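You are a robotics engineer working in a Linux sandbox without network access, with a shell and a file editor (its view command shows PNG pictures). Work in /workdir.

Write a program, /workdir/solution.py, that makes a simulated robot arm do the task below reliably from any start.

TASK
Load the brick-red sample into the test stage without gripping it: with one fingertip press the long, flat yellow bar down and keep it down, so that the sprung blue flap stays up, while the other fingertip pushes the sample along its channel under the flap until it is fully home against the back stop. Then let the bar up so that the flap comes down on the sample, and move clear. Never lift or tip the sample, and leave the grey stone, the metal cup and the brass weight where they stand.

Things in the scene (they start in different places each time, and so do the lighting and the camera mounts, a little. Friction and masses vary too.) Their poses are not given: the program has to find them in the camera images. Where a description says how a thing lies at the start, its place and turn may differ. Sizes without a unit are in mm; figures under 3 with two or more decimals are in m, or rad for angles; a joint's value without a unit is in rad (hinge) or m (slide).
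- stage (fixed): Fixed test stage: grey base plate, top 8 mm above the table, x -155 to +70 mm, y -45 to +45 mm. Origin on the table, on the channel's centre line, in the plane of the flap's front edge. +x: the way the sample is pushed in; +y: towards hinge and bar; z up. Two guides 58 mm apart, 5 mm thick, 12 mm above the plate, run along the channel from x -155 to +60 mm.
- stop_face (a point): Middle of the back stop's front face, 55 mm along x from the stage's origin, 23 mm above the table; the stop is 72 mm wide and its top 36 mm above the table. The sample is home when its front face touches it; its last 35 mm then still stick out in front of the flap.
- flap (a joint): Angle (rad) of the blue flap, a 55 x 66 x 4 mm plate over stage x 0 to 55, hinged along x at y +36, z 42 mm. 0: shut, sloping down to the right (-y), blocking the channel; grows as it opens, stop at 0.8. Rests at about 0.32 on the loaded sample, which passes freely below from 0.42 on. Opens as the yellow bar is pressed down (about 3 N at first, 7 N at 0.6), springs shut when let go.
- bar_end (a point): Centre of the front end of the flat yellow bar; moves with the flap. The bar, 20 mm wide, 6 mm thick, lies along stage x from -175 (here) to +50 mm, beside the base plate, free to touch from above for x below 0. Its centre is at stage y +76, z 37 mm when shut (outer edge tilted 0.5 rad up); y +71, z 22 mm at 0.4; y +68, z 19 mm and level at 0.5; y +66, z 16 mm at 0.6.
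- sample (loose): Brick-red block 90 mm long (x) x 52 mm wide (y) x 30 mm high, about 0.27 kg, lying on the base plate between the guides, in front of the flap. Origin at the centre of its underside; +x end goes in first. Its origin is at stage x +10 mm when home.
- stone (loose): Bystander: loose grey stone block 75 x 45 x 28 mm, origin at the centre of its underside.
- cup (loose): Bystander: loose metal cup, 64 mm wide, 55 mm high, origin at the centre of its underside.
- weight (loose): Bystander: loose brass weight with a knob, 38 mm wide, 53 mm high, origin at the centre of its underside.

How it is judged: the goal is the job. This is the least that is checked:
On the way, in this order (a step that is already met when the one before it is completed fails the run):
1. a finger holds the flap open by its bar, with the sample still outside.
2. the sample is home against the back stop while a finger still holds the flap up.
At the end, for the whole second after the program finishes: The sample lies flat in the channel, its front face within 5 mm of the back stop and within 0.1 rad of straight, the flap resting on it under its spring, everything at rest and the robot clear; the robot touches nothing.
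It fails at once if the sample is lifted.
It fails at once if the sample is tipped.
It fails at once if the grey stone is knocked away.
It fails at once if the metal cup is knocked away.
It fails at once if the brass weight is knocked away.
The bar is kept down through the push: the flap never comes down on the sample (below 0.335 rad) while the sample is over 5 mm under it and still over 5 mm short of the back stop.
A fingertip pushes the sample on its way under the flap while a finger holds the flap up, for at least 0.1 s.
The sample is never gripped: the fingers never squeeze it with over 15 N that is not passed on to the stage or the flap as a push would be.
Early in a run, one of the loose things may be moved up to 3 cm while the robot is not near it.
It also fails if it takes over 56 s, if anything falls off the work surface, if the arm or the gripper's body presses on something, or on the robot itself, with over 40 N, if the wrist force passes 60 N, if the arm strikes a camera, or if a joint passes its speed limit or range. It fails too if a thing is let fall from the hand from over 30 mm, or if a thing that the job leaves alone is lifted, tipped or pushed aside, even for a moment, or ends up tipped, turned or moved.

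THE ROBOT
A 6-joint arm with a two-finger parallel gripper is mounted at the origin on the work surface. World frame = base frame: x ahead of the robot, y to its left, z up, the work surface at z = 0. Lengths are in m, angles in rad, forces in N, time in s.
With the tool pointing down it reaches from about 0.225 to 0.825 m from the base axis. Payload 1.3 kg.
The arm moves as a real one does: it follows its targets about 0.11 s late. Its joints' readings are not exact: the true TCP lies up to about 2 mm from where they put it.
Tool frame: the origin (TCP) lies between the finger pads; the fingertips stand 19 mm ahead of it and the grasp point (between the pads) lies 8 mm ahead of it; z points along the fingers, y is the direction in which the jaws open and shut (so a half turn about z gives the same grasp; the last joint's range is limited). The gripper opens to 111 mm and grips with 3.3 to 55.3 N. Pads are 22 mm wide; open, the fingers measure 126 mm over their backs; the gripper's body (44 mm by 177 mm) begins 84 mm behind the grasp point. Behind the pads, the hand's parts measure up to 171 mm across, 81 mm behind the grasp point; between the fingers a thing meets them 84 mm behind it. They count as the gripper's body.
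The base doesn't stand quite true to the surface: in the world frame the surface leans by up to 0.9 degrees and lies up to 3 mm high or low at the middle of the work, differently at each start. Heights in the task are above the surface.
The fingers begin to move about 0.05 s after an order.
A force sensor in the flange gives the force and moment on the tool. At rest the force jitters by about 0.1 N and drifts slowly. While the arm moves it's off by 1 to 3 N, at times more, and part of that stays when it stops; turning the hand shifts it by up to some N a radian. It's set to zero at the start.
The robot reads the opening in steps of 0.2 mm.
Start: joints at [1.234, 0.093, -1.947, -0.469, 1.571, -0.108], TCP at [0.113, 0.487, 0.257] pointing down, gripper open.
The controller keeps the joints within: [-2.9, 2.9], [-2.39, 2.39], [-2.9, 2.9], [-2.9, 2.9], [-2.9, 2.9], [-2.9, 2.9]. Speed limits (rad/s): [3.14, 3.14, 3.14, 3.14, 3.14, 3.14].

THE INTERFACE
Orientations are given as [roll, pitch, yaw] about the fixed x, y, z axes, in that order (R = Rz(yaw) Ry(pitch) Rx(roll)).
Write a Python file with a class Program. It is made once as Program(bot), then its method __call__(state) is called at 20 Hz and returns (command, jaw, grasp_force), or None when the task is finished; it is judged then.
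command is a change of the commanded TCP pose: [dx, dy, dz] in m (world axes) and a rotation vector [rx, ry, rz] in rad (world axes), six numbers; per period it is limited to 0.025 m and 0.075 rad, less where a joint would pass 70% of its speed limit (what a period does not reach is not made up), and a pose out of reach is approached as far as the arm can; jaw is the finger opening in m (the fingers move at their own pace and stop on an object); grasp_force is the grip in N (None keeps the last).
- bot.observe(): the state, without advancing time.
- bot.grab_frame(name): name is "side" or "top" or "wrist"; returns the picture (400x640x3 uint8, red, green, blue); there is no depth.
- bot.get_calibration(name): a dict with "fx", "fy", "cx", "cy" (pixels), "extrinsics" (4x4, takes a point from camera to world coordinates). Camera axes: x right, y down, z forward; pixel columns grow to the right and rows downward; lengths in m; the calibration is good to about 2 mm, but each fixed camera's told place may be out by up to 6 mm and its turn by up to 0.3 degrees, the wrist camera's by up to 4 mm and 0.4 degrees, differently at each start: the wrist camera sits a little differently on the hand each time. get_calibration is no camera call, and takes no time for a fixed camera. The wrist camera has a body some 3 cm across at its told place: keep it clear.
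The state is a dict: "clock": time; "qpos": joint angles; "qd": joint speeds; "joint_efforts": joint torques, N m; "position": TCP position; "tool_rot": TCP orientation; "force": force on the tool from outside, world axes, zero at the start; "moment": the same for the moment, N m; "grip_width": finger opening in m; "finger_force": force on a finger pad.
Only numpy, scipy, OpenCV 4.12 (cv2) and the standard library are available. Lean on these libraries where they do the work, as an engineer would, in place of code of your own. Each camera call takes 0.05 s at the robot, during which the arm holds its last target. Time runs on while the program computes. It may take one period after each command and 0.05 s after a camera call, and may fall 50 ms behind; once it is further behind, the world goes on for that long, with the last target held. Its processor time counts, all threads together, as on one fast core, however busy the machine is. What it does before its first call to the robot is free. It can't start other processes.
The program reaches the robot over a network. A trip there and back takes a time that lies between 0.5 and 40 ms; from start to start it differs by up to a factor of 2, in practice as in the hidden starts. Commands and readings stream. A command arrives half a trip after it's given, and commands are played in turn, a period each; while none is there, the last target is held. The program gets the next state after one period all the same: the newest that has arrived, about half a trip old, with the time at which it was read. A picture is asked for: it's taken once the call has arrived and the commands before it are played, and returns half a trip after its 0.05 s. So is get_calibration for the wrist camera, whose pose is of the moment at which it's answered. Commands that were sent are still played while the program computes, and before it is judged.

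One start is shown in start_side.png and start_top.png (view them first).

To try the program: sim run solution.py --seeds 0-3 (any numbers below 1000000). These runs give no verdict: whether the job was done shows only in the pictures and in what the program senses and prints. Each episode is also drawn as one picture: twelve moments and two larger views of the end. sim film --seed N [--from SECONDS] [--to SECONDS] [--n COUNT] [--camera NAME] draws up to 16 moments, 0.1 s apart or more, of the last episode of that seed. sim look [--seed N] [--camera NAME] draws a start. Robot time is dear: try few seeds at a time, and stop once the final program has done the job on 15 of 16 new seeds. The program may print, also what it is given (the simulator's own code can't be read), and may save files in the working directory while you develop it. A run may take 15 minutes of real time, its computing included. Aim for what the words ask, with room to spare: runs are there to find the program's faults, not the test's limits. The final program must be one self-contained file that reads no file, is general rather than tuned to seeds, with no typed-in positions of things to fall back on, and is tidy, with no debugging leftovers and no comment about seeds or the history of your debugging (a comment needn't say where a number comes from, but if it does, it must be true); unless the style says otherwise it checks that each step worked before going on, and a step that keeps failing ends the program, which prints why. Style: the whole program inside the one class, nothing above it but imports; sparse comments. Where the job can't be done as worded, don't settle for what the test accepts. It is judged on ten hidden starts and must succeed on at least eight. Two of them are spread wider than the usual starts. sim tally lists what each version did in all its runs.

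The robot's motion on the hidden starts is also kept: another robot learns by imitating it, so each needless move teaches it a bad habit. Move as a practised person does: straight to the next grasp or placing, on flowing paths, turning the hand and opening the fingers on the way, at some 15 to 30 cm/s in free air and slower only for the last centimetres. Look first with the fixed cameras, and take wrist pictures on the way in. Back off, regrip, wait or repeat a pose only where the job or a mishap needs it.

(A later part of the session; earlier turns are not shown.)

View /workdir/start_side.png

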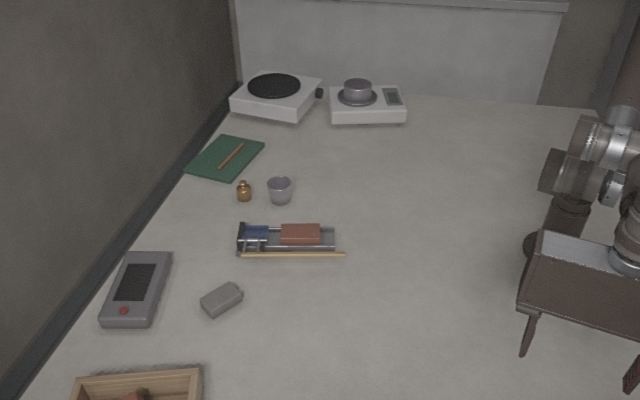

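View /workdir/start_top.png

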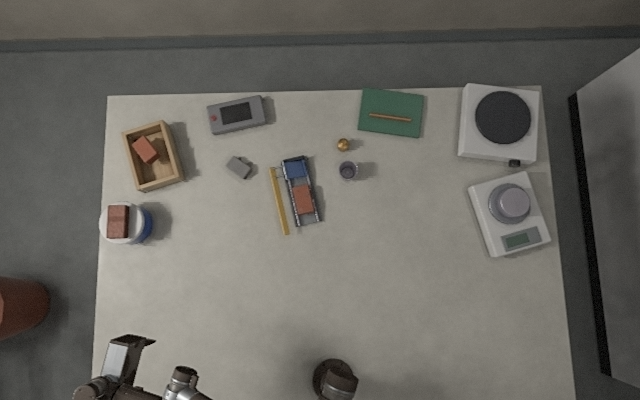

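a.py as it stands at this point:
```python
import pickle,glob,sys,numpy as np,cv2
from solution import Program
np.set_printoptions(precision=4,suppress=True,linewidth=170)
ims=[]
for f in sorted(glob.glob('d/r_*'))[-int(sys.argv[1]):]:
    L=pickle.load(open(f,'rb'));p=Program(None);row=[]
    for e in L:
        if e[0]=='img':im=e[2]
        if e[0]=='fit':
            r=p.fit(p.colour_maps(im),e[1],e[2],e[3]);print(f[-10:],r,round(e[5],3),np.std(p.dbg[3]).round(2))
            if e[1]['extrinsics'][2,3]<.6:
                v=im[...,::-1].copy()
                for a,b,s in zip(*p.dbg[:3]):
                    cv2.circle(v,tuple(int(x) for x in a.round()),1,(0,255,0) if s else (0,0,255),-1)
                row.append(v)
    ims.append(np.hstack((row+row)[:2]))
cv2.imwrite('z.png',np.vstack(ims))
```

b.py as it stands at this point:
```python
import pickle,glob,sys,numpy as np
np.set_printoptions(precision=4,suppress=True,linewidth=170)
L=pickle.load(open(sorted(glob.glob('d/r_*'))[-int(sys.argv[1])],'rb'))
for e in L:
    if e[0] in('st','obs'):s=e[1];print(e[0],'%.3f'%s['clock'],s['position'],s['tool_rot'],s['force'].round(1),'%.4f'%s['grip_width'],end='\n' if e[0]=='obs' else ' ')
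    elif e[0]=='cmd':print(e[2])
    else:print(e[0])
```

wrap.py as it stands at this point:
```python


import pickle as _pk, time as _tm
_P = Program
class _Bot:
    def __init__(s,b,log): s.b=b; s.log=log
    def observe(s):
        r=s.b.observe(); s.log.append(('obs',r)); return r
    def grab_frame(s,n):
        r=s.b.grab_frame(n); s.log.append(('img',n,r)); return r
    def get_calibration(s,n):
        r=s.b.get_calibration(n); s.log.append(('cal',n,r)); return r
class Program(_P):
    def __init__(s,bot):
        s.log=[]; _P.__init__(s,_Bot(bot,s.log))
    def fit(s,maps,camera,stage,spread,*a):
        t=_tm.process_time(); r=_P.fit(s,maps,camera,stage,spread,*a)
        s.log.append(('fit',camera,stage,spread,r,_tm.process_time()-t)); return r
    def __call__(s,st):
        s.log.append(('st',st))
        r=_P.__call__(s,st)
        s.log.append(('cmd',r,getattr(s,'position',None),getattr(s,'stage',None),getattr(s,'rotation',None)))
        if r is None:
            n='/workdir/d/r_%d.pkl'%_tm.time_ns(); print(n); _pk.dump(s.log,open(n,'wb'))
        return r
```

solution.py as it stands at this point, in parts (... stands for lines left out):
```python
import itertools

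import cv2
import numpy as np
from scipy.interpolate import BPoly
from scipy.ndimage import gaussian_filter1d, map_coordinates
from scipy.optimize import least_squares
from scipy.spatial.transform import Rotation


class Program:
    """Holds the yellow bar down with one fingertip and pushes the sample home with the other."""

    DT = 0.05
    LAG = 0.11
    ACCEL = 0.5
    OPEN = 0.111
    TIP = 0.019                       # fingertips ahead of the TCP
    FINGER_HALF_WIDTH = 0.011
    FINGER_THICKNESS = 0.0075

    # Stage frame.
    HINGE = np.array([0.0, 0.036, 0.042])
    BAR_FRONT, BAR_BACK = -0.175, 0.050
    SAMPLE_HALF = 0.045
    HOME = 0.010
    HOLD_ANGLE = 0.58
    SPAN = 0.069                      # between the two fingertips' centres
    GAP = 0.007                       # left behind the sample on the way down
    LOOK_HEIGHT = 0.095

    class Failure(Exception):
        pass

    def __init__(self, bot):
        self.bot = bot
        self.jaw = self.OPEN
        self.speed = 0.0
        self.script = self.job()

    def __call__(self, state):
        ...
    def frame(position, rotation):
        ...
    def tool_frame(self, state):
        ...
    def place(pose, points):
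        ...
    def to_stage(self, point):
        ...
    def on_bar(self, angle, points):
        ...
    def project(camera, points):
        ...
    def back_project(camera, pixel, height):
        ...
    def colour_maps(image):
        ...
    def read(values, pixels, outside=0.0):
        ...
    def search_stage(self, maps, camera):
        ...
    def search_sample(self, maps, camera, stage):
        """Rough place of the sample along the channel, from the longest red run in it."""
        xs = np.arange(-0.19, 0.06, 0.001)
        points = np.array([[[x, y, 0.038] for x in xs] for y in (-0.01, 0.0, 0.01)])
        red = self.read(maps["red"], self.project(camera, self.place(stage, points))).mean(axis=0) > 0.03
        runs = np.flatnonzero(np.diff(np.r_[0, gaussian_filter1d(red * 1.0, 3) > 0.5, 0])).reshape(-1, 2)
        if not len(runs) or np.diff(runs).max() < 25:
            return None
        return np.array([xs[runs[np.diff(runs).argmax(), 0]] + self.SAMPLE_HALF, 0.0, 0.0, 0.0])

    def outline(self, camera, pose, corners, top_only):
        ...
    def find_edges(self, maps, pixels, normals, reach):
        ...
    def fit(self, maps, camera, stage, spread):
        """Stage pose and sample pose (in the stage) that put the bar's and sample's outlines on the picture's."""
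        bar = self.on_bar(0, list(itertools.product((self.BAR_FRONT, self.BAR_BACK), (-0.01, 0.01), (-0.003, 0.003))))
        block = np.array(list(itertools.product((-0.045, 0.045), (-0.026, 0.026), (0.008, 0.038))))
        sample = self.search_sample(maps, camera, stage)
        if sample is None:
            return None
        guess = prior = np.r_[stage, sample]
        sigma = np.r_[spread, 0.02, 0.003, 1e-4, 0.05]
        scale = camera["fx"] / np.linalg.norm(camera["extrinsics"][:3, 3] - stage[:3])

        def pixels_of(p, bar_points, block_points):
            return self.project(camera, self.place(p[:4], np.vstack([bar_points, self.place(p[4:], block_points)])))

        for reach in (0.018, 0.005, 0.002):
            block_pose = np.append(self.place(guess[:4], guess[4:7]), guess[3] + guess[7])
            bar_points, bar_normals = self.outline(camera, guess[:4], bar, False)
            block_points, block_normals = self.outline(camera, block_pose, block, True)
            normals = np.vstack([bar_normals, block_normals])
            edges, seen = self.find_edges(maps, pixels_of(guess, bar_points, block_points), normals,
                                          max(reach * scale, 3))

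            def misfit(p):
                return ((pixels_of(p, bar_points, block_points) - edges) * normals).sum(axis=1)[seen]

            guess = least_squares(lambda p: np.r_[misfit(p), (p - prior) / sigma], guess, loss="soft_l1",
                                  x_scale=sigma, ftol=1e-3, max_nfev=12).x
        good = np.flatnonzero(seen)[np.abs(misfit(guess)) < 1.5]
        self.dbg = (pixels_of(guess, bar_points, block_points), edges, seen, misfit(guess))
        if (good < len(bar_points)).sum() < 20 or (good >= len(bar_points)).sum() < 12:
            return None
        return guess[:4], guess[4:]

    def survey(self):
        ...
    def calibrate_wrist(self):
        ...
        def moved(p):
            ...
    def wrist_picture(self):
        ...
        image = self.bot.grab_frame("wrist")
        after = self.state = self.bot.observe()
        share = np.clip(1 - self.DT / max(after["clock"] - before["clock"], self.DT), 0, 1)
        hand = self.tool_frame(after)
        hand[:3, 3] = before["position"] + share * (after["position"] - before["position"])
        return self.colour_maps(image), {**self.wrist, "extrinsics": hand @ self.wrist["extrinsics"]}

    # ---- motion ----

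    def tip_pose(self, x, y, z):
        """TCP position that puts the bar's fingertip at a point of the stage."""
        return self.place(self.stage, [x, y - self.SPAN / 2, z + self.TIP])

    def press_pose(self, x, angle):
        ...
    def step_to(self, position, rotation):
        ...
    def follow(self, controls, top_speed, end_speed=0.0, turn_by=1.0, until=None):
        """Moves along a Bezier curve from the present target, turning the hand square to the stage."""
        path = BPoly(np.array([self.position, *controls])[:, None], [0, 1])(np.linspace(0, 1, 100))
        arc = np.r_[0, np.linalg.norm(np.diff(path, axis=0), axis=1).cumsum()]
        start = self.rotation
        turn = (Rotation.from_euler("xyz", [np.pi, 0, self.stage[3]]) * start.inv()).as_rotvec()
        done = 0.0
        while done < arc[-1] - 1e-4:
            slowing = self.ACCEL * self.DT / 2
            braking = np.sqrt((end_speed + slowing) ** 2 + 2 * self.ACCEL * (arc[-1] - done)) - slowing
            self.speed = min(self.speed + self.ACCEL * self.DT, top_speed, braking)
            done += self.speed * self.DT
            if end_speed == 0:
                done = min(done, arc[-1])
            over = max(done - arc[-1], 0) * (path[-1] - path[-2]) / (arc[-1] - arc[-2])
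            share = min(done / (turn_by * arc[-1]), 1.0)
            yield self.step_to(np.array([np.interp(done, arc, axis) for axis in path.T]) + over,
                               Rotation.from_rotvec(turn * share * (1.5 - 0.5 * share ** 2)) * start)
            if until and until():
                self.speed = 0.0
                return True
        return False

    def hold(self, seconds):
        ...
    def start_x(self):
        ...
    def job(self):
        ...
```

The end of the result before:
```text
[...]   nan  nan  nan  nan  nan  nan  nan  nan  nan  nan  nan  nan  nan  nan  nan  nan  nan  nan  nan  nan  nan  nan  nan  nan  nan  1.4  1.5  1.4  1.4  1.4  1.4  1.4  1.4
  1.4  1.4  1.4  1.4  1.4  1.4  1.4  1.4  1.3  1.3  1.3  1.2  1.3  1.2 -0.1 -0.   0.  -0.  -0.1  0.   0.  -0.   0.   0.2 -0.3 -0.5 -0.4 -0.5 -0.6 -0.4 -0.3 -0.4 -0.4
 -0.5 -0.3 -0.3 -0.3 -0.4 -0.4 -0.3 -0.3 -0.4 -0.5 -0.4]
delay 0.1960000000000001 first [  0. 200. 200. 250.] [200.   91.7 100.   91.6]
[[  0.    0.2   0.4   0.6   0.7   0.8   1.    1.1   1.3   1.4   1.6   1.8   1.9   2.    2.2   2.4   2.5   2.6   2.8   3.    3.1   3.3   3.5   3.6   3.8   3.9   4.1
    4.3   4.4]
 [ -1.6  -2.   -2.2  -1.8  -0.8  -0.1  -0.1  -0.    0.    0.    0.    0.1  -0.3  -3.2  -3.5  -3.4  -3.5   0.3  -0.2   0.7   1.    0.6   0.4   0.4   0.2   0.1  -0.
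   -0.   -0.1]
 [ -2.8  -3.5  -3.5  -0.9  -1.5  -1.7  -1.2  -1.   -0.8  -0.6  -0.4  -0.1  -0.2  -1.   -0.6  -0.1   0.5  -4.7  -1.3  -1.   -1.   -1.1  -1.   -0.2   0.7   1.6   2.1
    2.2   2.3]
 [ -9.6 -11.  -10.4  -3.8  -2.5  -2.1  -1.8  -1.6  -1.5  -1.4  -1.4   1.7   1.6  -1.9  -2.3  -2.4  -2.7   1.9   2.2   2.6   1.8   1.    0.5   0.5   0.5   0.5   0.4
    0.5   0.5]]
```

```bash
cd /workdir; python3 - <<'E'
s=open('solution.py').read()
s=s[:s.index('    # ---- motion ----')]+'''    def look(self):
        """Refines the stage and the sample from a wrist picture; returns how far that moves the hand's aim."""
        aim = self.look_pose()
        for _ in range(3):
            found = self.fit(*self.wrist_picture(), self.stage, [0.01, 0.01, 0.004, 0.03])
            if found:
                self.stage, self.sample = found
                return np.linalg.norm((self.look_pose() - aim)[:2])
            yield from self.hold(0.2)
        raise self.Failure("the wrist camera does not show the bar and the sample")

    # ---- hand poses ----

    def start_x(self):
        """Stage x at which the pushing fingertip comes down."""
        return self.sample[0] - self.SAMPLE_HALF - self.GAP - self.FINGER_HALF_WIDTH

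    def lead(self):
        """How far the bar's fingertip must run ahead of the pushing one to stay on the bar."""
        return max(self.BAR_FRONT + 0.006 - self.start_x(), 0.0)

    def hand_rotation(self):
        return Rotation.from_euler("xyz", [np.pi, 0, self.stage[3] - np.arctan(self.lead() / self.SPAN)])

    def tip_pose(self, x, y, z):
        """TCP position with the pushing fingertip at stage x and the bar's fingertip at stage y and z."""
        return self.place(self.stage, [x + self.lead() / 2, y - self.SPAN / 2, z + self.TIP])

    def look_pose(self):
        return self.tip_pose(self.start_x(), 0.073, self.LOOK_HEIGHT)

    def press_pose(self, x, angle):
        """TCP position at which the fingertip holds the bar at this angle."""
        _, y, z = self.on_bar(angle, [0, 0, 0.003])
        return self.tip_pose(x, y, z + self.FINGER_THICKNESS / 2 * abs(np.tan(0.5 - angle)))

    def fingertips(self):
        """Measured stage x of the pushing fingertip, and stage y and z of the bar's."""
        tips = self.tool_frame(self.state) @ [0, 0, self.TIP, 1]
        return self.to_stage(tips[:3]) + [-self.lead() / 2, self.SPAN / 2, 0]

    def force(self):
        """Force on the hand in the stage's axes, from the reading taken just above the bar."""
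        return self.place([0, 0, 0, -self.stage[3]], self.state["force"] - self.force_zero)

    # ---- motion ----

    def step_to(self, position, rotation):
        """One command towards the target, plus a share of the error that the joints' friction leaves."""
        now = self.state["clock"]
        self.trail = self.trail[-10:] or [(now - self.DT, self.position, self.rotation)]
        self.trail.append((now, position, rotation))
        times, positions, rotations = zip(*self.trail)
        due = max(now - self.LAG, times[0])
        turned = Slerp(times, Rotation.concatenate(rotations))(due)
        self.error = np.r_[[np.interp(due, times, axis) for axis in np.transpose(positions)] - self.state["position"],
                           (turned * Rotation.from_euler("xyz", self.state["tool_rot"]).inv()).as_rotvec()]
        command = np.r_[position - self.position, (rotation * self.rotation.inv()).as_rotvec()]
        self.position, self.rotation = position, rotation
        return command + self.TRIM_GAIN * self.DT * self.error.clip(-0.01, 0.01)

    def follow(self, controls, top_speed, end_speed=0.0, until=None):
        """Moves along a Bezier curve from the present target, turning the hand on the way; True if cut short."""
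        path = BPoly(np.array([self.position, *controls])[:, None], [0, 1])(np.linspace(0, 1, 100))
        arc = np.r_[0, np.linalg.norm(np.diff(path, axis=0), axis=1).cumsum()]
        start = self.rotation
        turn = (self.hand_rotation() * start.inv()).as_rotvec()
        change = self.ACCEL * self.DT
        done = 0.0
        while done < arc[-1] - max(end_speed * self.DT / 2, 1e-4):
            braking = np.sqrt((end_speed + change / 2) ** 2 + 2 * self.ACCEL * (arc[-1] - done)) - change / 2
            self.speed = min(self.speed + change, top_speed, braking)
            done = min(done + self.speed * self.DT, arc[-1])
            share = min(1.08 * done / arc[-1], 1.0)
            yield self.step_to(np.array([np.interp(done, arc, axis) for axis in path.T]),
                               Rotation.from_rotvec(turn * share * (1.5 - 0.5 * share ** 2)) * start)
            if until and until():
                self.speed = 0.0
                return True
        self.speed = min(self.speed, end_speed)
        return False

    def hold(self, seconds, until=None):
        for _ in range(round(seconds / self.DT)):
            if until and until():
                return True
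            self.speed = 0.0
            yield self.step_to(self.position, self.rotation)
        return False

    # ---- the job ----

    def come_down(self):
        """From the looking height to just above the bar, closing the fingers to their working span."""
        if (yield from self.look()) > 0.02:
            yield from self.follow([self.look_pose()], 0.15)
            yield from self.hold(0.15)
            yield from self.look()
        self.jaw = np.hypot(self.SPAN, self.lead()) - self.FINGER_THICKNESS
        above = self.press_pose(self.start_x(), 0) + 0.005 * self.UP
        yield from self.follow([self.position - 0.01 * self.UP, above + 0.03 * self.UP, above], 0.10, 0.05)

        def lined_up():
            return np.linalg.norm(self.error[:2]) < 0.004 and abs(self.state["grip_width"] - self.jaw) < 0.006

        if not (yield from self.hold(2.0, lined_up)):
            return "the fingers do not line up over the bar"
        self.force_zero = self.state["force"]

    def press_and_push(self, angle):
        """Presses the bar along its arc, then slides along it until the sample meets the stop."""
        x = self.start_x()
        home = self.HOME - self.SAMPLE_HALF - self.FINGER_HALF_WIDTH
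        drag = []

        def overloaded():
            return np.linalg.norm(self.force()) > 25

        def bar_lost():
            return self.fingertips()[2] < 0.026 and self.force()[2] < 1.5

        def sliding_fails():
            drag.append(-self.force()[0])
            return overloaded() or bar_lost()

        def stopped():
            return overloaded() or bar_lost() or -self.force()[0] > np.median(drag[-8:]) + 5

        arc = [self.press_pose(x, 0), self.press_pose(x, angle / 2), self.press_pose(x, angle)]
        if (yield from self.follow(arc, 0.05, until=overloaded)):
            return "the fingers met something hard on the way down"
        if not (yield from self.follow([self.press_pose(home - 0.006, angle)], 0.12, 0.02, sliding_fails)):
            yield from self.follow([self.press_pose(home + 0.012, angle)], 0.02, until=stopped)
        if bar_lost():
            return "the fingertip is not holding the bar down"
        if not stopped() or self.fingertips()[0] < home - 0.005:
            return "the sample did not reach the back stop"

    def withdraw(self):
        """Backs off the sample, lets the bar up gently and rises clear."""
        x, y, z = self.fingertips()
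        clear = max(z, 0.03) + 0.004
        yield from self.follow([self.tip_pose(x - 0.008, y, z), self.tip_pose(x - 0.008, y, z),
                                self.tip_pose(x - 0.008, y + 0.003, clear)], 0.05, 0.05)
        yield from self.follow([self.tip_pose(x - 0.008, y + 0.003, self.LOOK_HEIGHT)], 0.2)

    def job(self):
        self.survey()
        self.calibrate_wrist()
        self.state = self.bot.observe()
        self.position, self.rotation = self.state["position"], Rotation.from_euler("xyz", self.state["tool_rot"])
        aim = self.look_pose()
        yield from self.follow([aim + 0.11 * self.UP, aim + 0.07 * self.UP, aim], 0.28, 0.08)
        for attempt in range(3):
            trouble = (yield from self.come_down()) or (yield from self.press_and_push(self.HOLD_ANGLE + 0.05 * attempt))
            yield from self.withdraw()
            sample = self.search_sample(*self.wrist_picture(), self.stage)
            print(trouble, sample)
            return
'''
s=s.replace("import Rotation\n","import Rotation, Slerp\n").replace("    LAG = 0.11\n","    LAG = 0.19                        # from giving a command to reading the arm there\n    TRIM_GAIN = 3.0\n    UP = np.array([0.0, 0.0, 1.0])\n")
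s=s.replace("        self.speed = 0.0\n        self.script","        self.speed = 0.0\n        self.trail = []\n        self.script")
s=s.replace("LOOK_HEIGHT = 0.095","LOOK_HEIGHT = 0.100")
s=s.replace('''        bar = self.on_bar(0, list(itertools.product((self.BAR_FRONT, self.BAR_BACK), (-0.01, 0.01), (-0.003, 0.003))))
        block = np.array(list(itertools.product((-0.045, 0.045), (-0.026, 0.026), (0.008, 0.038))))
        sample = self.search_sample(maps, camera, stage)
        if sample is None:
            return None
''','''        sample = self.search_sample(maps, camera, stage)
        if sample is None:
            return None
        # Both boxes are drawn a little small, for their rounded edges.
        bar = self.on_bar(0.32 if sample[0] + self.SAMPLE_HALF > 0.01 else 0.0, list(
            itertools.product((self.BAR_FRONT, self.BAR_BACK), (-0.0094, 0.0094), (-0.0026, 0.0026))))
        block = np.array(list(itertools.product((-0.045, 0.045), (-0.026, 0.026), (0.008, 0.037))))
''')
s=s.replace('''        if not len(runs) or np.diff(runs).max() < 25:
            return None
        return np.array([xs[runs[np.diff(runs).argmax(), 0]] + self.SAMPLE_HALF, 0.0, 0.0, 0.0])''','''        rears = [xs[first] for first, last in runs if last - first >= 25]
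        return np.array([rears[-1] + self.SAMPLE_HALF, 0.0, 0.0, 0.0]) if rears else None''').replace("Rough place of the sample along the channel, from the longest red run in it.","Place of the sample along the channel, from the rear end of the innermost red stretch in it.")
open('solution.py','w').write(s)
w=open('wrap.py').read()
w=w.replace("getattr(s,'rotation',None)))","getattr(s,'error',None),(s.fingertips(),s.force() if hasattr(s,'force_zero') else np.zeros(3)) if hasattr(s,'stage') else None))")
w+='''    def withdraw(s):
        if PIC:
            m,c=s.wrist_picture(); s.log.append(('held',c,s.stage,s.fingertips()))
        yield from _P.withdraw(s)
PIC=True
'''
open('wrap.py','w').write(w)
E
cat > b.py <<'E'
import pickle,glob,sys,numpy as np
np.set_printoptions(precision=1,suppress=True,linewidth=170,formatter={'float':'{:6.1f}'.format})
for n in sys.argv[1:]:
  L=pickle.load(open(sorted(glob.glob('d/r_*'))[-int(n)],'rb'))
  for e in L:
    if e[0]=='st':s=e[1]
    elif e[0]=='cmd':
        if e[5] and e[5][0][2]<.14:print('%.2f'%s['clock'],'tip',e[5][0]*1e3,'err',e[4][:3]*1e3,'F',e[5][1],'w %.1f'%(s['grip_width']*1e3),'M',s['moment']*100)
    elif e[0]=='fit':print(e[4] and (e[4][0]*1e3,e[4][1]*1e3))
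E
cat solution.py wrap.py > dev.py; sim run dev.py --seeds 0-1; python3 b.py 1 2
```

```text
seed 0: ran (8.4 s)
  peaks (forces smoothed over 0.04 s; joint_speed as a share of its limit): {'wrist_N': 24.84, 'joint_speed': 0.23}
  printed:
    None [0.012 0.    0.    0.   ]
    /workdir/d/r_1799219308374961515.pkl
seed 1: ran (8.25 s)
  peaks (forces smoothed over 0.04 s; joint_speed as a share of its limit): {'wrist_N': 25.04, 'joint_speed': 0.24}
  printed:
    None [0.01 0.   0.   0.  ]
    /workdir/d/r_1799219308511589844.pkl
seed 0 drawn, picture: /workdir/pics/film_13_0.png
seed 1 drawn, picture: /workdir/pics/film_13_1.png
2 run
(array([ 617.6,   24.1,   -0.1,  318.2]), array([ -86.5,   -0.9,    0.0,  -11.2]))
2.80 tip [-148.6   69.2  136.9] err [  -3.6    5.4   -4.4] F [   0.0    0.0    0.0] w 111.1 M [  -1.0   -2.1   -0.3]
2.85 tip [-146.9   69.1  127.9] err [  -4.1    3.7   -4.7] F [   0.0    0.0    0.0] w 111.1 M [  -0.3   -0.8   -1.3]
(array([ 622.9,   16.5,   -0.7,  311.3]), array([ -87.1,   -0.7,    0.0,    3.3]))
2.90 tip [-151.1   75.0  107.6] err [  -3.0    4.9   -4.0] F [   0.0    0.0    0.0] w 111.1 M [   3.5    4.9   -0.1]
3.04 tip [-151.5   75.6  104.1] err [  -2.5    4.6   -3.5] F [   0.0    0.0    0.0] w 111.1 M [  -3.6    5.8    0.0]
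3.09 tip [-150.3   76.4  102.9] err [  -3.1    3.3   -4.1] F [   0.0    0.0    0.0] w 110.7 M [   0.2    6.4   -1.0]
3.14 tip [-148.9   76.9  100.4] err [  -4.2    2.4   -3.3] F [   0.0    0.0    0.0] w 106.7 M [  -1.1    0.6    0.9]
3.19 tip [-149.6   77.8   94.7] err [  -3.2    1.5    0.0] F [   0.0    0.0    0.0] w 100.0 M [  -0.2    4.5   -1.4]
3.24 tip [-150.1   78.2   88.7] err [  -2.0    0.5    1.1] F [   0.0    0.0    0.0] w 92.5 M [  -0.1    6.4   -0.9]
3.29 tip [-149.9   78.1   83.5] err [  -1.6   -0.3    1.4] F [   0.0    0.0    0.0] w 84.6 M [  -2.9    1.8   -2.6]
3.34 tip [-149.9   78.0   78.3] err [  -1.0   -1.1    1.7] F [   0.0    0.0    0.0] w 76.8 M [  -1.1    3.5   -0.5]
3.39 tip [-149.8   78.0   73.2] err [  -0.5   -1.8    1.9] F [   0.0    0.0    0.0] w 68.9 M [  -1.4    3.9   -0.8]
3.44 tip [-149.6   77.9   68.4] err [  -0.3   -2.4    1.7] F [   0.0    0.0    0.0] w 64.0 M [   0.4    3.1   -1.9]
3.49 tip [-149.4   77.8   63.7] err [  -0.1   -2.8    1.5] F [   0.0    0.0    0.0] w 62.4 M [  -1.9    4.2   -0.8]
3.54 tip [-149.3   77.7   58.9] err [  -0.0   -3.1    1.3] F [   0.0    0.0    0.0] w 61.8 M [  -0.1    5.0   -0.6]
3.59 tip [-149.3   77.5   54.2] err [   0.1   -3.2    1.0] F [   0.8    0.0   -0.1] w 61.6 M [  -1.9    2.9    0.2]
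3.64 tip [-149.6   77.1   49.9] err [   0.3   -2.9    0.6] F [   1.0   -0.5   -0.4] w 61.6 M [  -0.1    3.2   -0.4]
3.69 tip [-149.8   76.8   46.4] err [   0.5   -2.6    0.4] F [   0.1   -0.2    0.1] w 61.6 M [  -0.1    4.5   -1.1]
3.74 tip [-149.4   76.8   43.8] err [   0.2   -2.8    0.5] F [   0.5   -0.2    2.2] w 61.4 M [   2.6   13.4   -0.9]
3.79 tip [-149.2   76.6   41.3] err [   0.1   -2.9    0.5] F [  -0.1    0.4    3.3] w 61.4 M [   5.0   33.4    4.7]
3.84 tip [-149.3   76.4   38.6] err [   0.2   -3.0    0.8] F [  -0.6    0.3    3.1] w 61.4 M [   3.2   31.8    6.3]
3.89 tip [-149.4   76.0   35.9] err [   0.3   -3.1    0.9] F [  -1.0   -0.0    3.8] w 61.4 M [   4.5   35.8    3.9]
3.94 tip [-149.5   75.4   33.3] err [   0.4   -3.0    1.1] F [  -0.9    0.5    3.0] w 61.4 M [  15.0   36.7    4.3]
3.99 tip [-149.6   74.7   30.8] err [   0.5   -3.0    1.2] F [  -1.2    0.9    3.9] w 61.4 M [  18.8   36.9    4.4]
4.04 tip [-149.6   73.9   28.5] err [   0.5   -3.0    1.1] F [  -0.8    0.9    4.4] w 61.4 M [  11.6   40.3    5.7]
4.09 tip [-149.6   72.9   26.3] err [   0.4   -2.9    1.0] F [  -0.9    0.4    4.6] w 61.4 M [   5.3   45.6    7.0]
4.14 tip [-149.7   71.8   24.0] err [   0.4   -2.7    0.9] F [  -1.0    0.5    5.9] w 61.4 M [   6.8   51.9    6.3]
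4.19 tip [-149.8   70.6   21.9] err [   0.4   -2.4    0.8] F [  -1.5    0.3    5.8] w 61.4 M [  16.4   51.1    6.1]
4.24 tip [-149.9   69.4   20.2] err [   0.5   -2.2    0.4] F [  -0.6    0.7    5.7] w 61.4 M [  26.9   40.6    5.6]
4.29 tip [-149.9   68.8   19.2] err [   0.7   -1.9    0.3] F [  -0.0    0.7    6.6] w 61.6 M [  25.6   28.3    3.6]
4.34 tip [-149.9   68.2   18.4] err [   1.8   -1.0    1.1] F [  -2.4    0.9    7.2] w 61.4 M [  17.7   74.0   11.2]
4.39 tip [-149.8   67.1   17.2] err [   3.9    0.8    2.4] F [  -5.2    1.6    7.7] w 61.6 M [  14.7  127.0   19.3]
4.44 tip [-149.5   65.2   15.4] err [   6.8    3.7    4.1] F [  -7.3    1.8    6.8] w 61.6 M [  16.9  162.0   19.8]
4.49 tip [-145.6   64.5   14.8] err [   7.8    4.7    4.8] F [  -6.7    2.7    6.9] w 61.6 M [  17.7  160.9   21.7]
4.54 tip [-140.2   63.7   14.8] err [   8.1    5.6    4.7] F [  -7.3    2.2    7.5] w 61.6 M [  18.5  176.3   20.0]
4.59 tip [-134.2   63.4   14.8] err [   7.9    5.9    4.7] F [  -7.9    1.6    6.9] w 61.6 M [  14.0  176.9   20.7]
4.64 tip [-127.2   63.4   15.2] err [   7.0    5.6    4.4] F [  -6.7    1.4    6.3] w 61.6 M [  14.2  173.8   17.0]
4.69 tip [-119.8   63.5   15.8] err [   5.8    5.1    3.7] F [  -6.9    0.9    5.5] w 61.6 M [  11.9  171.2   21.1]
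4.74 tip [-112.2   63.7   16.5] err [   4.4    4.5    3.0] F [  -6.3    1.6    6.2] w 61.6 M [  10.7  169.4   19.2]
4.79 tip [-104.7   63.8   17.2] err [   3.0    3.9    2.3] F [  -7.3    1.5    6.5] w 61.6 M [   7.9  167.6   18.1]
4.84 tip [ -97.4   64.0   17.9] err [   1.9    3.4    1.6] F [  -6.6    1.5    6.3] w 61.6 M [   4.0  164.1   17.8]
4.89 tip [ -90.3   64.1   18.4] err [   0.9    2.9    1.1] F [  -6.9    1.1    6.0] w 61.6 M [  -0.7  164.0   18.1]
4.94 tip [ -83.5   64.1   18.9] err [   0.1    2.7    0.6] F [  -6.8    1.0    6.5] w 61.6 M [  -0.7  164.0   16.8]
4.99 tip [ -76.9   64.0   19.1] err [  -0.4    2.6    0.4] F [  -7.4    0.9    6.8] w 61.6 M [  -0.3  163.9   18.3]
5.04 tip [ -70.7   63.7   19.3] err [  -0.7    2.8    0.2] F [  -7.2    1.6    6.4] w 61.6 M [   0.8  164.1   18.3]
5.09 tip [ -64.8   63.3   19.5] err [  -0.8    3.2    0.0] F [  -6.8    1.5    6.6] w 61.6 M [   1.3  161.2   19.2]
5.14 tip [ -59.8   63.0   19.6] err [  -0.7    3.6   -0.2] F [  -6.2    0.9    6.7] w 61.6 M [   2.9  161.8   19.7]
5.19 tip [ -55.9   62.8   19.8] err [  -0.7    3.9   -0.3] F [  -6.5    0.9    7.0] w 61.6 M [  -0.1  161.4   19.7]
5.24 tip [ -53.6   62.7   19.9] err [  -0.5    3.9   -0.4] F [  -7.0    1.2    6.5] w 61.6 M [ -10.8  172.6   20.5]
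5.29 tip [ -52.3   62.7   19.8] err [  -0.8    3.8   -0.3] F [  -8.2    0.3    7.2] w 61.4 M [ -20.6  177.4   21.9]
5.34 tip [ -51.1   62.8   19.8] err [  -0.9    3.7   -0.3] F [  -8.3   -0.0    7.4] w 61.4 M [ -26.7  180.4   22.6]
5.39 tip [ -50.1   62.9   19.8] err [  -0.9    3.6   -0.3] F [  -8.5   -0.3    7.3] w 61.4 M [ -33.9  182.6   21.8]
5.44 tip [ -49.1   63.0   19.8] err [  -0.8    3.5   -0.3] F [  -8.3   -0.7    7.8] w 61.4 M [ -37.3  185.3   21.6]
5.49 tip [ -48.0   63.2   19.8] err [  -0.8    3.3   -0.3] F [  -8.3   -0.7    7.7] w 61.4 M [ -40.2  183.1   21.6]
5.54 tip [ -47.0   63.4   19.8] err [  -0.8    3.1   -0.3] F [  -7.9   -0.8    8.0] w 61.4 M [ -42.2  183.6   21.9]
5.59 tip [ -46.0   63.6   19.8] err [  -0.7    2.9   -0.3] F [  -8.3   -0.7    7.7] w 61.4 M [ -43.9  182.7   22.4]
5.64 tip [ -45.5   63.5   19.5] err [   1.5    3.6   -0.0] F [ -17.8    1.3   16.5] w 61.4 M [ -59.6  248.6   19.1]
5.79 tip [ -45.5   63.5   19.5] err [   2.2    3.8   -0.0] F [ -18.6    1.2   17.0] w 61.4 M [ -88.7  367.6    1.2]
5.84 tip [ -45.5   63.5   19.5] err [   1.9    3.6   -0.0] F [ -18.3    1.0   17.2] w 61.4 M [ -89.0  365.1   -0.8]
5.89 tip [ -45.5   63.5   19.5] err [   1.5    3.4   -0.0] F [ -18.6    1.3   17.1] w 61.4 M [ -89.9  366.6    0.4]
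5.94 tip [ -45.5   63.5   19.5] err [   0.8    2.9   -0.0] F [ -18.8    1.2   17.4] w 61.4 M [ -94.4  368.0   -3.1]
5.99 tip [ -45.5   63.5   19.5] err [  -1.2    1.5    0.0] F [ -17.2    0.1   16.4] w 61.4 M [ -98.8  322.9   -5.2]
6.04 tip [ -45.5   63.6   19.6] err [  -3.2    0.2    0.2] F [ -11.5   -2.1   12.7] w 61.4 M [ -93.4  223.3   -5.0]
6.09 tip [ -45.6   64.1   20.1] err [  -5.0   -1.4    0.4] F [  -6.0   -3.3    8.1] w 61.4 M [ -68.3  127.1   -2.1]
6.14 tip [ -45.5   65.4   21.6] err [  -6.2   -3.1    0.5] F [  -4.3   -2.7    6.6] w 61.4 M [ -54.8   97.9   -2.2]
6.19 tip [ -45.4   66.8   23.7] err [  -6.5   -4.3    0.8] F [  -3.5   -1.7    5.0] w 61.4 M [ -41.4   86.5   -1.2]
6.24 tip [ -45.4   68.1   26.0] err [  -6.5   -5.1    0.9] F [  -1.2   -1.5    4.3] w 61.4 M [ -24.8   32.0   -0.3]
6.29 tip [ -45.3   69.5   29.3] err [  -6.4   -6.0    0.1] F [   0.7   -1.8    1.5] w 61.4 M [ -16.7    1.3   -2.6]
6.34 tip [ -46.3   72.6   31.4] err [  -4.7   -7.9    0.4] F [   0.2   -0.0   -0.5] w 61.4 M [   0.2    5.2   -1.1]
6.39 tip [ -47.9   74.2   34.3] err [  -2.8   -8.6    0.3] F [   0.1    0.4   -0.4] w 61.4 M [  -0.1    8.5   -0.5]
6.44 tip [ -48.5   74.6   39.5] err [  -2.2   -8.8   -1.0] F [   1.2   -0.0   -0.1] w 61.4 M [  -0.4    5.3   -1.6]
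6.49 tip [ -49.1   75.2   46.0] err [  -1.4   -9.2   -2.2] F [   0.9   -0.7   -0.1] w 61.4 M [  -0.4    5.0   -2.1]
6.54 tip [ -50.7   75.6   52.4] err [   0.2   -9.1   -2.0] F [   1.0    0.4    0.2] w 61.4 M [  -1.5    3.3    0.5]
6.59 tip [ -53.0   75.9   58.9] err [   2.4   -8.8   -0.8] F [   0.1   -0.2   -0.1] w 61.4 M [  -2.1    6.9   -1.8]
6.64 tip [ -54.1   76.0   66.4] err [   3.4   -8.5    0.4] F [   0.1   -0.2    0.2] w 61.4 M [   1.3    5.8   -1.0]
6.69 tip [ -54.0   75.5   74.5] err [   3.2   -8.1    0.8] F [  -0.4   -0.7    1.6] w 61.4 M [  -1.5    5.4   -1.5]
6.74 tip [ -53.8   74.7   81.8] err [   2.7   -7.5    0.7] F [   0.4   -1.0    1.5] w 61.4 M [  -1.4    3.9    0.0]
6.79 tip [ -53.6   74.0   87.7] err [   2.4   -6.8    0.8] F [   0.4   -0.0    0.1] w 61.4 M [  -1.4    4.4    0.1]
6.84 tip [ -52.1   70.8   99.4] err [   2.4   -6.8    0.8] F [   0.1    0.2    0.8] w 61.4 M [  -1.0    6.2   -0.4]
(array([ 671.5,  -25.5,   -0.0, -338.0]), array([ -70.2,    0.0,    0.0,   -2.5]))
2.90 tip [-132.5   66.6  134.7] err [  -0.9    8.2   -1.2] F [   0.0    0.0    0.0] w 111.1 M [ -63.2  -18.6   -8.9]
2.95 tip [-129.3   69.1  127.5] err [  -3.1    5.7   -3.3] F [   0.0    0.0    0.0] w 111.1 M [ -29.4  -24.0  -10.2]
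(array([ 663.3,  -25.7,    2.4, -343.1]), array([ -70.1,    0.5,   -0.0,   10.6]))
3.00 tip [-121.3   74.0  105.2] err [  -3.8    2.7   -4.1] F [   0.0    0.0    0.0] w 111.1 M [ -31.9  -22.6  -10.9]
3.14 tip [-121.9   74.9  101.4] err [  -3.5    1.7   -3.9] F [   0.0    0.0    0.0] w 111.1 M [ -30.0  -17.1   -8.0]
3.19 tip [-121.4   75.2   99.9] err [  -4.2    1.6   -4.2] F [   0.0    0.0    0.0] w 110.7 M [ -32.8  -17.2  -10.0]
3.24 tip [-120.9   75.9   97.5] err [  -5.0    1.2   -3.5] F [   0.0    0.0    0.0] w 106.7 M [ -31.2  -24.1   -9.2]
3.29 tip [-122.9   75.8   91.6] err [  -3.5    0.7   -0.0] F [   0.0    0.0    0.0] w 100.0 M [ -32.2  -20.6  -10.6]
3.34 tip [-126.0   75.8   84.6] err [  -1.8   -0.1    2.1] F [   0.0    0.0    0.0] w 92.5 M [ -31.1  -15.0   -9.0]
3.39 tip [-128.4   76.0   78.8] err [  -0.9   -0.9    3.1] F [   0.0    0.0    0.0] w 84.6 M [ -29.7  -16.9   -7.7]
3.44 tip [-130.2   76.4   73.7] err [  -0.5   -1.7    3.4] F [   0.0    0.0    0.0] w 76.8 M [ -31.3  -16.8  -10.4]
3.49 tip [-131.9   76.9   68.7] err [  -0.0   -2.6    3.4] F [   0.0    0.0    0.0] w 68.9 M [ -29.7  -18.7   -8.1]
3.54 tip [-133.3   77.6   64.0] err [   0.3   -3.5    3.2] F [   0.0    0.0    0.0] w 64.0 M [ -30.7  -18.3   -9.5]
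3.59 tip [-134.2   78.0   59.4] err [   0.4   -4.1    2.9] F [   0.0    0.0    0.0] w 62.4 M [ -26.2  -19.3   -9.0]
3.64 tip [-134.4   77.0   54.6] err [   0.6   -3.1    2.7] F [   0.0    0.0    0.0] w 61.8 M [ -33.5  -19.4   -7.2]
3.69 tip [-134.8   76.2   49.9] err [   0.9   -2.5    2.4] F [   0.0    0.0    0.0] w 61.6 M [ -31.5  -16.9   -9.2]
3.74 tip [-135.5   75.9   46.4] err [   1.6   -2.4    2.0] F [  -0.3    0.1   -0.6] w 61.6 M [ -30.2  -18.3   -7.0]
3.79 tip [-135.7   76.1   45.0] err [   1.6   -2.7    1.8] F [  -0.2    0.1   -0.0] w 61.6 M [ -31.4  -16.4  -11.1]
3.84 tip [-135.0   76.4   44.7] err [   1.0   -2.7    1.8] F [  -1.0   -0.1    2.0] w 61.4 M [ -32.2    0.7   -6.8]
3.89 tip [-134.8   76.4   43.6] err [   0.8   -2.8    1.4] F [  -2.0   -0.2    2.2] w 61.4 M [ -30.7   22.7   -2.8]
3.94 tip [-134.8   76.3   41.3] err [   0.8   -2.9    1.2] F [  -2.4    0.6    1.6] w 61.4 M [ -11.1   14.3   -2.9]
3.99 tip [-134.4   75.9   39.4] err [   0.4   -2.7    0.7] F [  -2.2    1.2    3.0] w 61.4 M [  -6.7   13.0   -2.3]
4.04 tip [-133.8   75.3   37.4] err [  -0.1   -2.3    0.2] F [  -1.7    1.3    3.1] w 61.4 M [   1.0    3.0   -3.4]
4.09 tip [-133.3   74.3   35.2] err [  -0.4   -1.8   -0.1] F [  -1.5    1.4    3.0] w 61.4 M [   5.3   -0.7   -4.8]
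4.14 tip [-132.9   73.3   33.1] err [  -0.7   -1.2   -0.3] F [  -1.2    1.1    3.0] w 61.6 M [  11.9   -4.5   -4.1]
4.19 tip [-132.6   72.1   30.8] err [  -0.8   -0.7   -0.4] F [  -1.1    1.7    3.4] w 61.6 M [  19.6   -7.6   -3.3]
4.24 tip [-132.4   70.9   28.4] err [  -0.8   -0.2   -0.4] F [  -1.1    2.1    4.1] w 61.6 M [  25.9  -10.8   -4.6]
4.29 tip [-132.4   69.7   26.0] err [  -0.7    0.0   -0.3] F [  -1.5    2.8    3.7] w 61.6 M [  34.9  -13.9   -3.2]
4.34 tip [-132.4   68.6   23.6] err [  -0.7    0.2   -0.3] F [  -1.4    2.9    3.3] w 61.6 M [  41.5  -19.8   -6.2]
4.39 tip [-132.4   67.3   21.6] err [  -0.6    0.4   -0.4] F [  -1.3    3.5    3.6] w 61.6 M [  46.9  -26.7   -7.2]
4.44 tip [-132.4   66.5   20.4] err [  -0.6    0.6   -0.6] F [  -1.0    3.5    4.0] w 61.6 M [  51.4  -25.4   -7.1]
4.49 tip [-132.3   65.8   19.5] err [  -0.2    1.0   -0.0] F [  -1.6    3.8    4.7] w 61.6 M [  52.9  -15.1   -4.6]
4.54 tip [-132.2   64.9   18.4] err [   1.4    1.4    1.1] F [  -3.0    3.3    5.6] w 61.6 M [  49.9   11.2   -1.1]
4.59 tip [-131.9   63.5   16.7] err [   4.0    1.8    2.8] F [  -8.1    0.4    8.7] w 61.6 M [  44.5  129.5   16.9]
4.64 tip [-130.2   62.5   15.1] err [   6.4    2.0    4.4] F [  -8.9   -0.4    8.1] w 61.4 M [  43.0  140.5   17.9]
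4.69 tip [-125.5   63.3   14.8] err [   6.6    1.1    4.7] F [  -8.0    0.6    7.3] w 61.4 M [  61.2  108.0   15.4]
4.74 tip [-120.1   64.0   14.8] err [   6.9    0.2    4.7] F [  -8.3    1.1    6.9] w 61.6 M [  64.3  122.9   11.1]
4.79 tip [-113.7   64.5   15.0] err [   6.3   -0.1    4.5] F [  -7.8    1.6    5.3] w 61.6 M [  69.5  101.6   11.9]
4.84 tip [-106.8   64.9   15.5] err [   5.4   -0.2    4.0] F [  -7.3    1.6    5.7] w 61.6 M [  63.8   97.2    9.3]
4.89 tip [ -99.8   65.4   16.2] err [   4.3   -0.3    3.3] F [  -6.8    1.8    5.7] w 61.6 M [  63.1   94.5    8.8]
4.94 tip [ -92.7   65.7   16.8] err [   3.2   -0.2    2.6] F [  -6.5    2.1    5.9] w 61.6 M [  61.1   93.1    9.6]
4.99 tip [ -85.7   65.9   17.4] err [   2.3   -0.0    2.1] F [  -6.0    1.8    5.6] w 61.6 M [  57.3   92.5    7.6]
5.04 tip [ -78.9   66.0   17.9] err [   1.5    0.1    1.5] F [  -6.6    1.0    5.2] w 61.6 M [  56.1   91.9   10.2]
5.09 tip [ -72.2   66.0   18.4] err [   0.9    0.3    1.1] F [  -7.1    1.4    4.7] w 61.6 M [  53.3   92.4   10.4]
5.14 tip [ -65.8   66.0   18.7] err [   0.5    0.4    0.8] F [  -7.3    0.5    4.0] w 61.6 M [  50.0   90.0    7.5]
5.19 tip [ -60.3   66.0   19.1] err [   0.4    0.5    0.4] F [  -6.2    0.3    5.4] w 61.6 M [  49.4   89.3    7.8]
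5.24 tip [ -55.9   66.0   19.4] err [   0.2    0.6    0.1] F [  -5.6    1.0    5.6] w 61.6 M [  49.7   87.6    8.3]
5.29 tip [ -53.1   65.9   19.6] err [   0.2    0.7   -0.1] F [  -6.0    1.0    5.5] w 61.6 M [  50.2   92.4    8.8]
5.34 tip [ -51.4   65.9   19.6] err [  -0.1    0.8   -0.1] F [  -6.9    1.1    5.9] w 61.6 M [  46.6  100.5   10.0]
5.39 tip [ -50.2   65.9   19.5] err [  -0.3    0.9   -0.1] F [  -7.3    1.1    6.0] w 61.4 M [  46.8  104.4    9.9]
5.44 tip [ -49.1   65.9   19.6] err [  -0.4    0.9   -0.1] F [  -7.4    0.6    6.5] w 61.4 M [  44.6  106.5    7.3]
5.49 tip [ -48.1   65.9   19.5] err [  -0.4    0.9   -0.1] F [  -7.0    0.5    6.5] w 61.4 M [  41.7  107.9   10.0]
5.54 tip [ -47.1   66.0   19.6] err [  -0.4    0.8   -0.1] F [  -7.1    0.5    6.3] w 61.4 M [  42.9  110.1    7.7]
5.59 tip [ -46.2   66.1   19.6] err [  -0.4    0.7   -0.1] F [  -7.8    0.5    6.4] w 61.4 M [  41.5  111.3   11.1]
5.64 tip [ -45.2   66.2   19.6] err [  -0.3    0.7   -0.1] F [  -7.6    0.5    6.3] w 61.4 M [  40.9  112.2    9.2]
5.69 tip [ -44.3   66.2   19.6] err [  -0.3    0.6   -0.1] F [  -7.3    0.4    6.7] w 61.4 M [  39.7  111.5    9.9]
5.74 tip [ -43.9   66.3   19.5] err [   0.2    0.3   -0.1] F [ -10.3   -0.2    9.2] w 61.4 M [  45.2  174.9    0.4]
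5.79 tip [ -43.1   66.7   19.5] err [   2.0   -0.7   -0.0] F [ -16.7   -1.9   14.6] w 61.4 M [  41.9  262.2   -3.3]
5.93 tip [ -43.1   66.6   19.4] err [   2.9   -1.0    0.0] F [ -18.7   -2.0   16.4] w 61.4 M [  45.3  339.4  -29.5]
5.98 tip [ -43.1   66.7   19.5] err [   2.4   -0.9    0.0] F [ -18.9   -2.3   16.5] w 61.4 M [  46.1  339.4  -30.0]
6.03 tip [ -43.2   66.7   19.4] err [   2.0   -0.8    0.0] F [ -18.7   -2.2   16.4] w 61.4 M [  45.8  338.9  -30.8]
6.08 tip [ -43.2   66.6   19.5] err [   1.2   -0.5    0.0] F [ -18.7   -2.0   16.2] w 61.4 M [  47.1  340.5  -32.6]
6.13 tip [ -43.2   66.7   19.5] err [  -1.1    0.4    0.1] F [ -16.6   -1.6   16.0] w 61.4 M [  43.3  294.2  -32.5]
6.18 tip [ -43.2   66.7   19.5] err [  -3.3    1.3    0.3] F [ -10.2    0.2   11.2] w 61.4 M [  40.8  163.7  -30.9]
6.23 tip [ -43.2   66.8   19.8] err [  -5.2    2.1    1.0] F [  -2.7    2.0    4.2] w 61.4 M [  44.0    9.2  -26.8]
6.28 tip [ -43.4   67.0   20.6] err [  -6.3    2.7    2.0] F [  -0.5    3.1    1.4] w 61.6 M [  43.0  -41.8  -23.2]
6.33 tip [ -43.9   66.9   22.7] err [  -6.2    3.2    2.3] F [  -1.3    2.7    2.1] w 61.6 M [  42.9  -19.8  -20.8]
6.38 tip [ -44.2   66.4   25.7] err [  -5.7    4.2    1.8] F [  -0.8    2.2    1.7] w 61.6 M [  29.5  -21.4  -12.8]
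6.43 tip [ -44.2   65.9   29.6] err [  -5.4    5.1    0.3] F [  -0.7    2.2    0.6] w 61.6 M [  -2.0  -17.4  -10.9]
6.48 tip [ -44.8   63.2   32.4] err [  -3.8    7.6   -0.1] F [  -0.4   -0.1   -0.1] w 61.4 M [ -31.3  -18.3   -8.3]
6.53 tip [ -46.0   62.3   35.7] err [  -2.3    8.4   -0.9] F [  -0.5   -1.2   -0.5] w 61.4 M [ -38.8  -14.9   -7.8]
6.58 tip [ -47.0   64.0   40.8] err [  -1.9    6.5   -2.1] F [  -0.2   -0.2   -0.4] w 61.4 M [ -29.6  -20.1   -9.0]
6.63 tip [ -48.4   65.8   47.0] err [  -1.2    4.5   -3.0] F [  -0.1    0.3    0.0] w 61.4 M [ -31.5  -17.0   -9.3]
6.68 tip [ -50.5   67.2   53.2] err [   0.3    2.6   -2.7] F [   1.2    0.6    0.3] w 61.4 M [ -30.8  -19.9  -10.1]
6.73 tip [ -53.0   68.3   59.6] err [   2.2    0.7   -1.3] F [  -0.4   -0.3   -0.2] w 61.4 M [ -32.4  -15.1   -7.8]
6.78 tip [ -54.3   69.8   67.2] err [   2.9   -1.1   -0.2] F [  -0.6   -0.3   -0.5] w 61.4 M [ -30.9  -16.6   -9.2]
6.83 tip [ -54.5   71.6   75.4] err [   2.5   -2.9    0.1] F [   0.3    0.1    0.6] w 61.4 M [ -32.6  -17.7   -9.9]
6.88 tip [ -54.7   73.7   82.7] err [   2.0   -4.9   -0.0] F [   0.4    0.8    1.5] w 61.4 M [ -30.8  -18.0   -9.1]
6.93 tip [ -54.5   74.3   88.6] err [   1.6   -5.4    0.0] F [  -0.3    0.6    0.9] w 61.4 M [ -31.9  -17.4   -9.5]
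6.98 tip [ -51.3   73.4  100.5] err [   1.6   -5.4    0.0] F [   0.1    0.5    0.7] w 61.4 M [ -32.3  -16.7  -10.1]
```

View /workdir/pics/film_13_0.png

```bash
cd /workdir; cat > e.py <<'E'
import pickle,glob,sys,numpy as np,cv2
from solution import Program
rows=[]
for f in sorted(glob.glob('d/r_*'))[-int(sys.argv[1]):]:
    L=pickle.load(open(f,'rb'));p=Program(None)
    for e in L:
        if e[0]=='img':im=e[2]
        if e[0]=='held':
            v=im[...,::-1].copy()
            for a,col in((.42,(0,0,255)),(.58,(0,255,0)),(.8,(255,0,0))):
                for x in(-.02,-.01,0.02):
                  for y in(-.01,.01):
                    q=p.project(e[1],p.place(e[2],p.on_bar(a,[[x,y,.003]])))[0];cv2.circle(v,tuple(int(k) for k in q.round()),1,col,-1)
            for P in([.055,0,.036],[0,.036,.042],[.055,.036,.042],[-.035,0,.038],[-.035,.026,.038],[-.035,-.026,.038]):
                q=p.project(e[1],p.place(e[2],[P]))[0];cv2.circle(v,tuple(int(k) for k in q.round()),2,(255,255,0),-1)
    rows.append(np.hstack([v,im[...,::-1]]))
cv2.imwrite('z.png',np.vstack(rows))
E
python3 e.py 2
```

View /workdir/z.png

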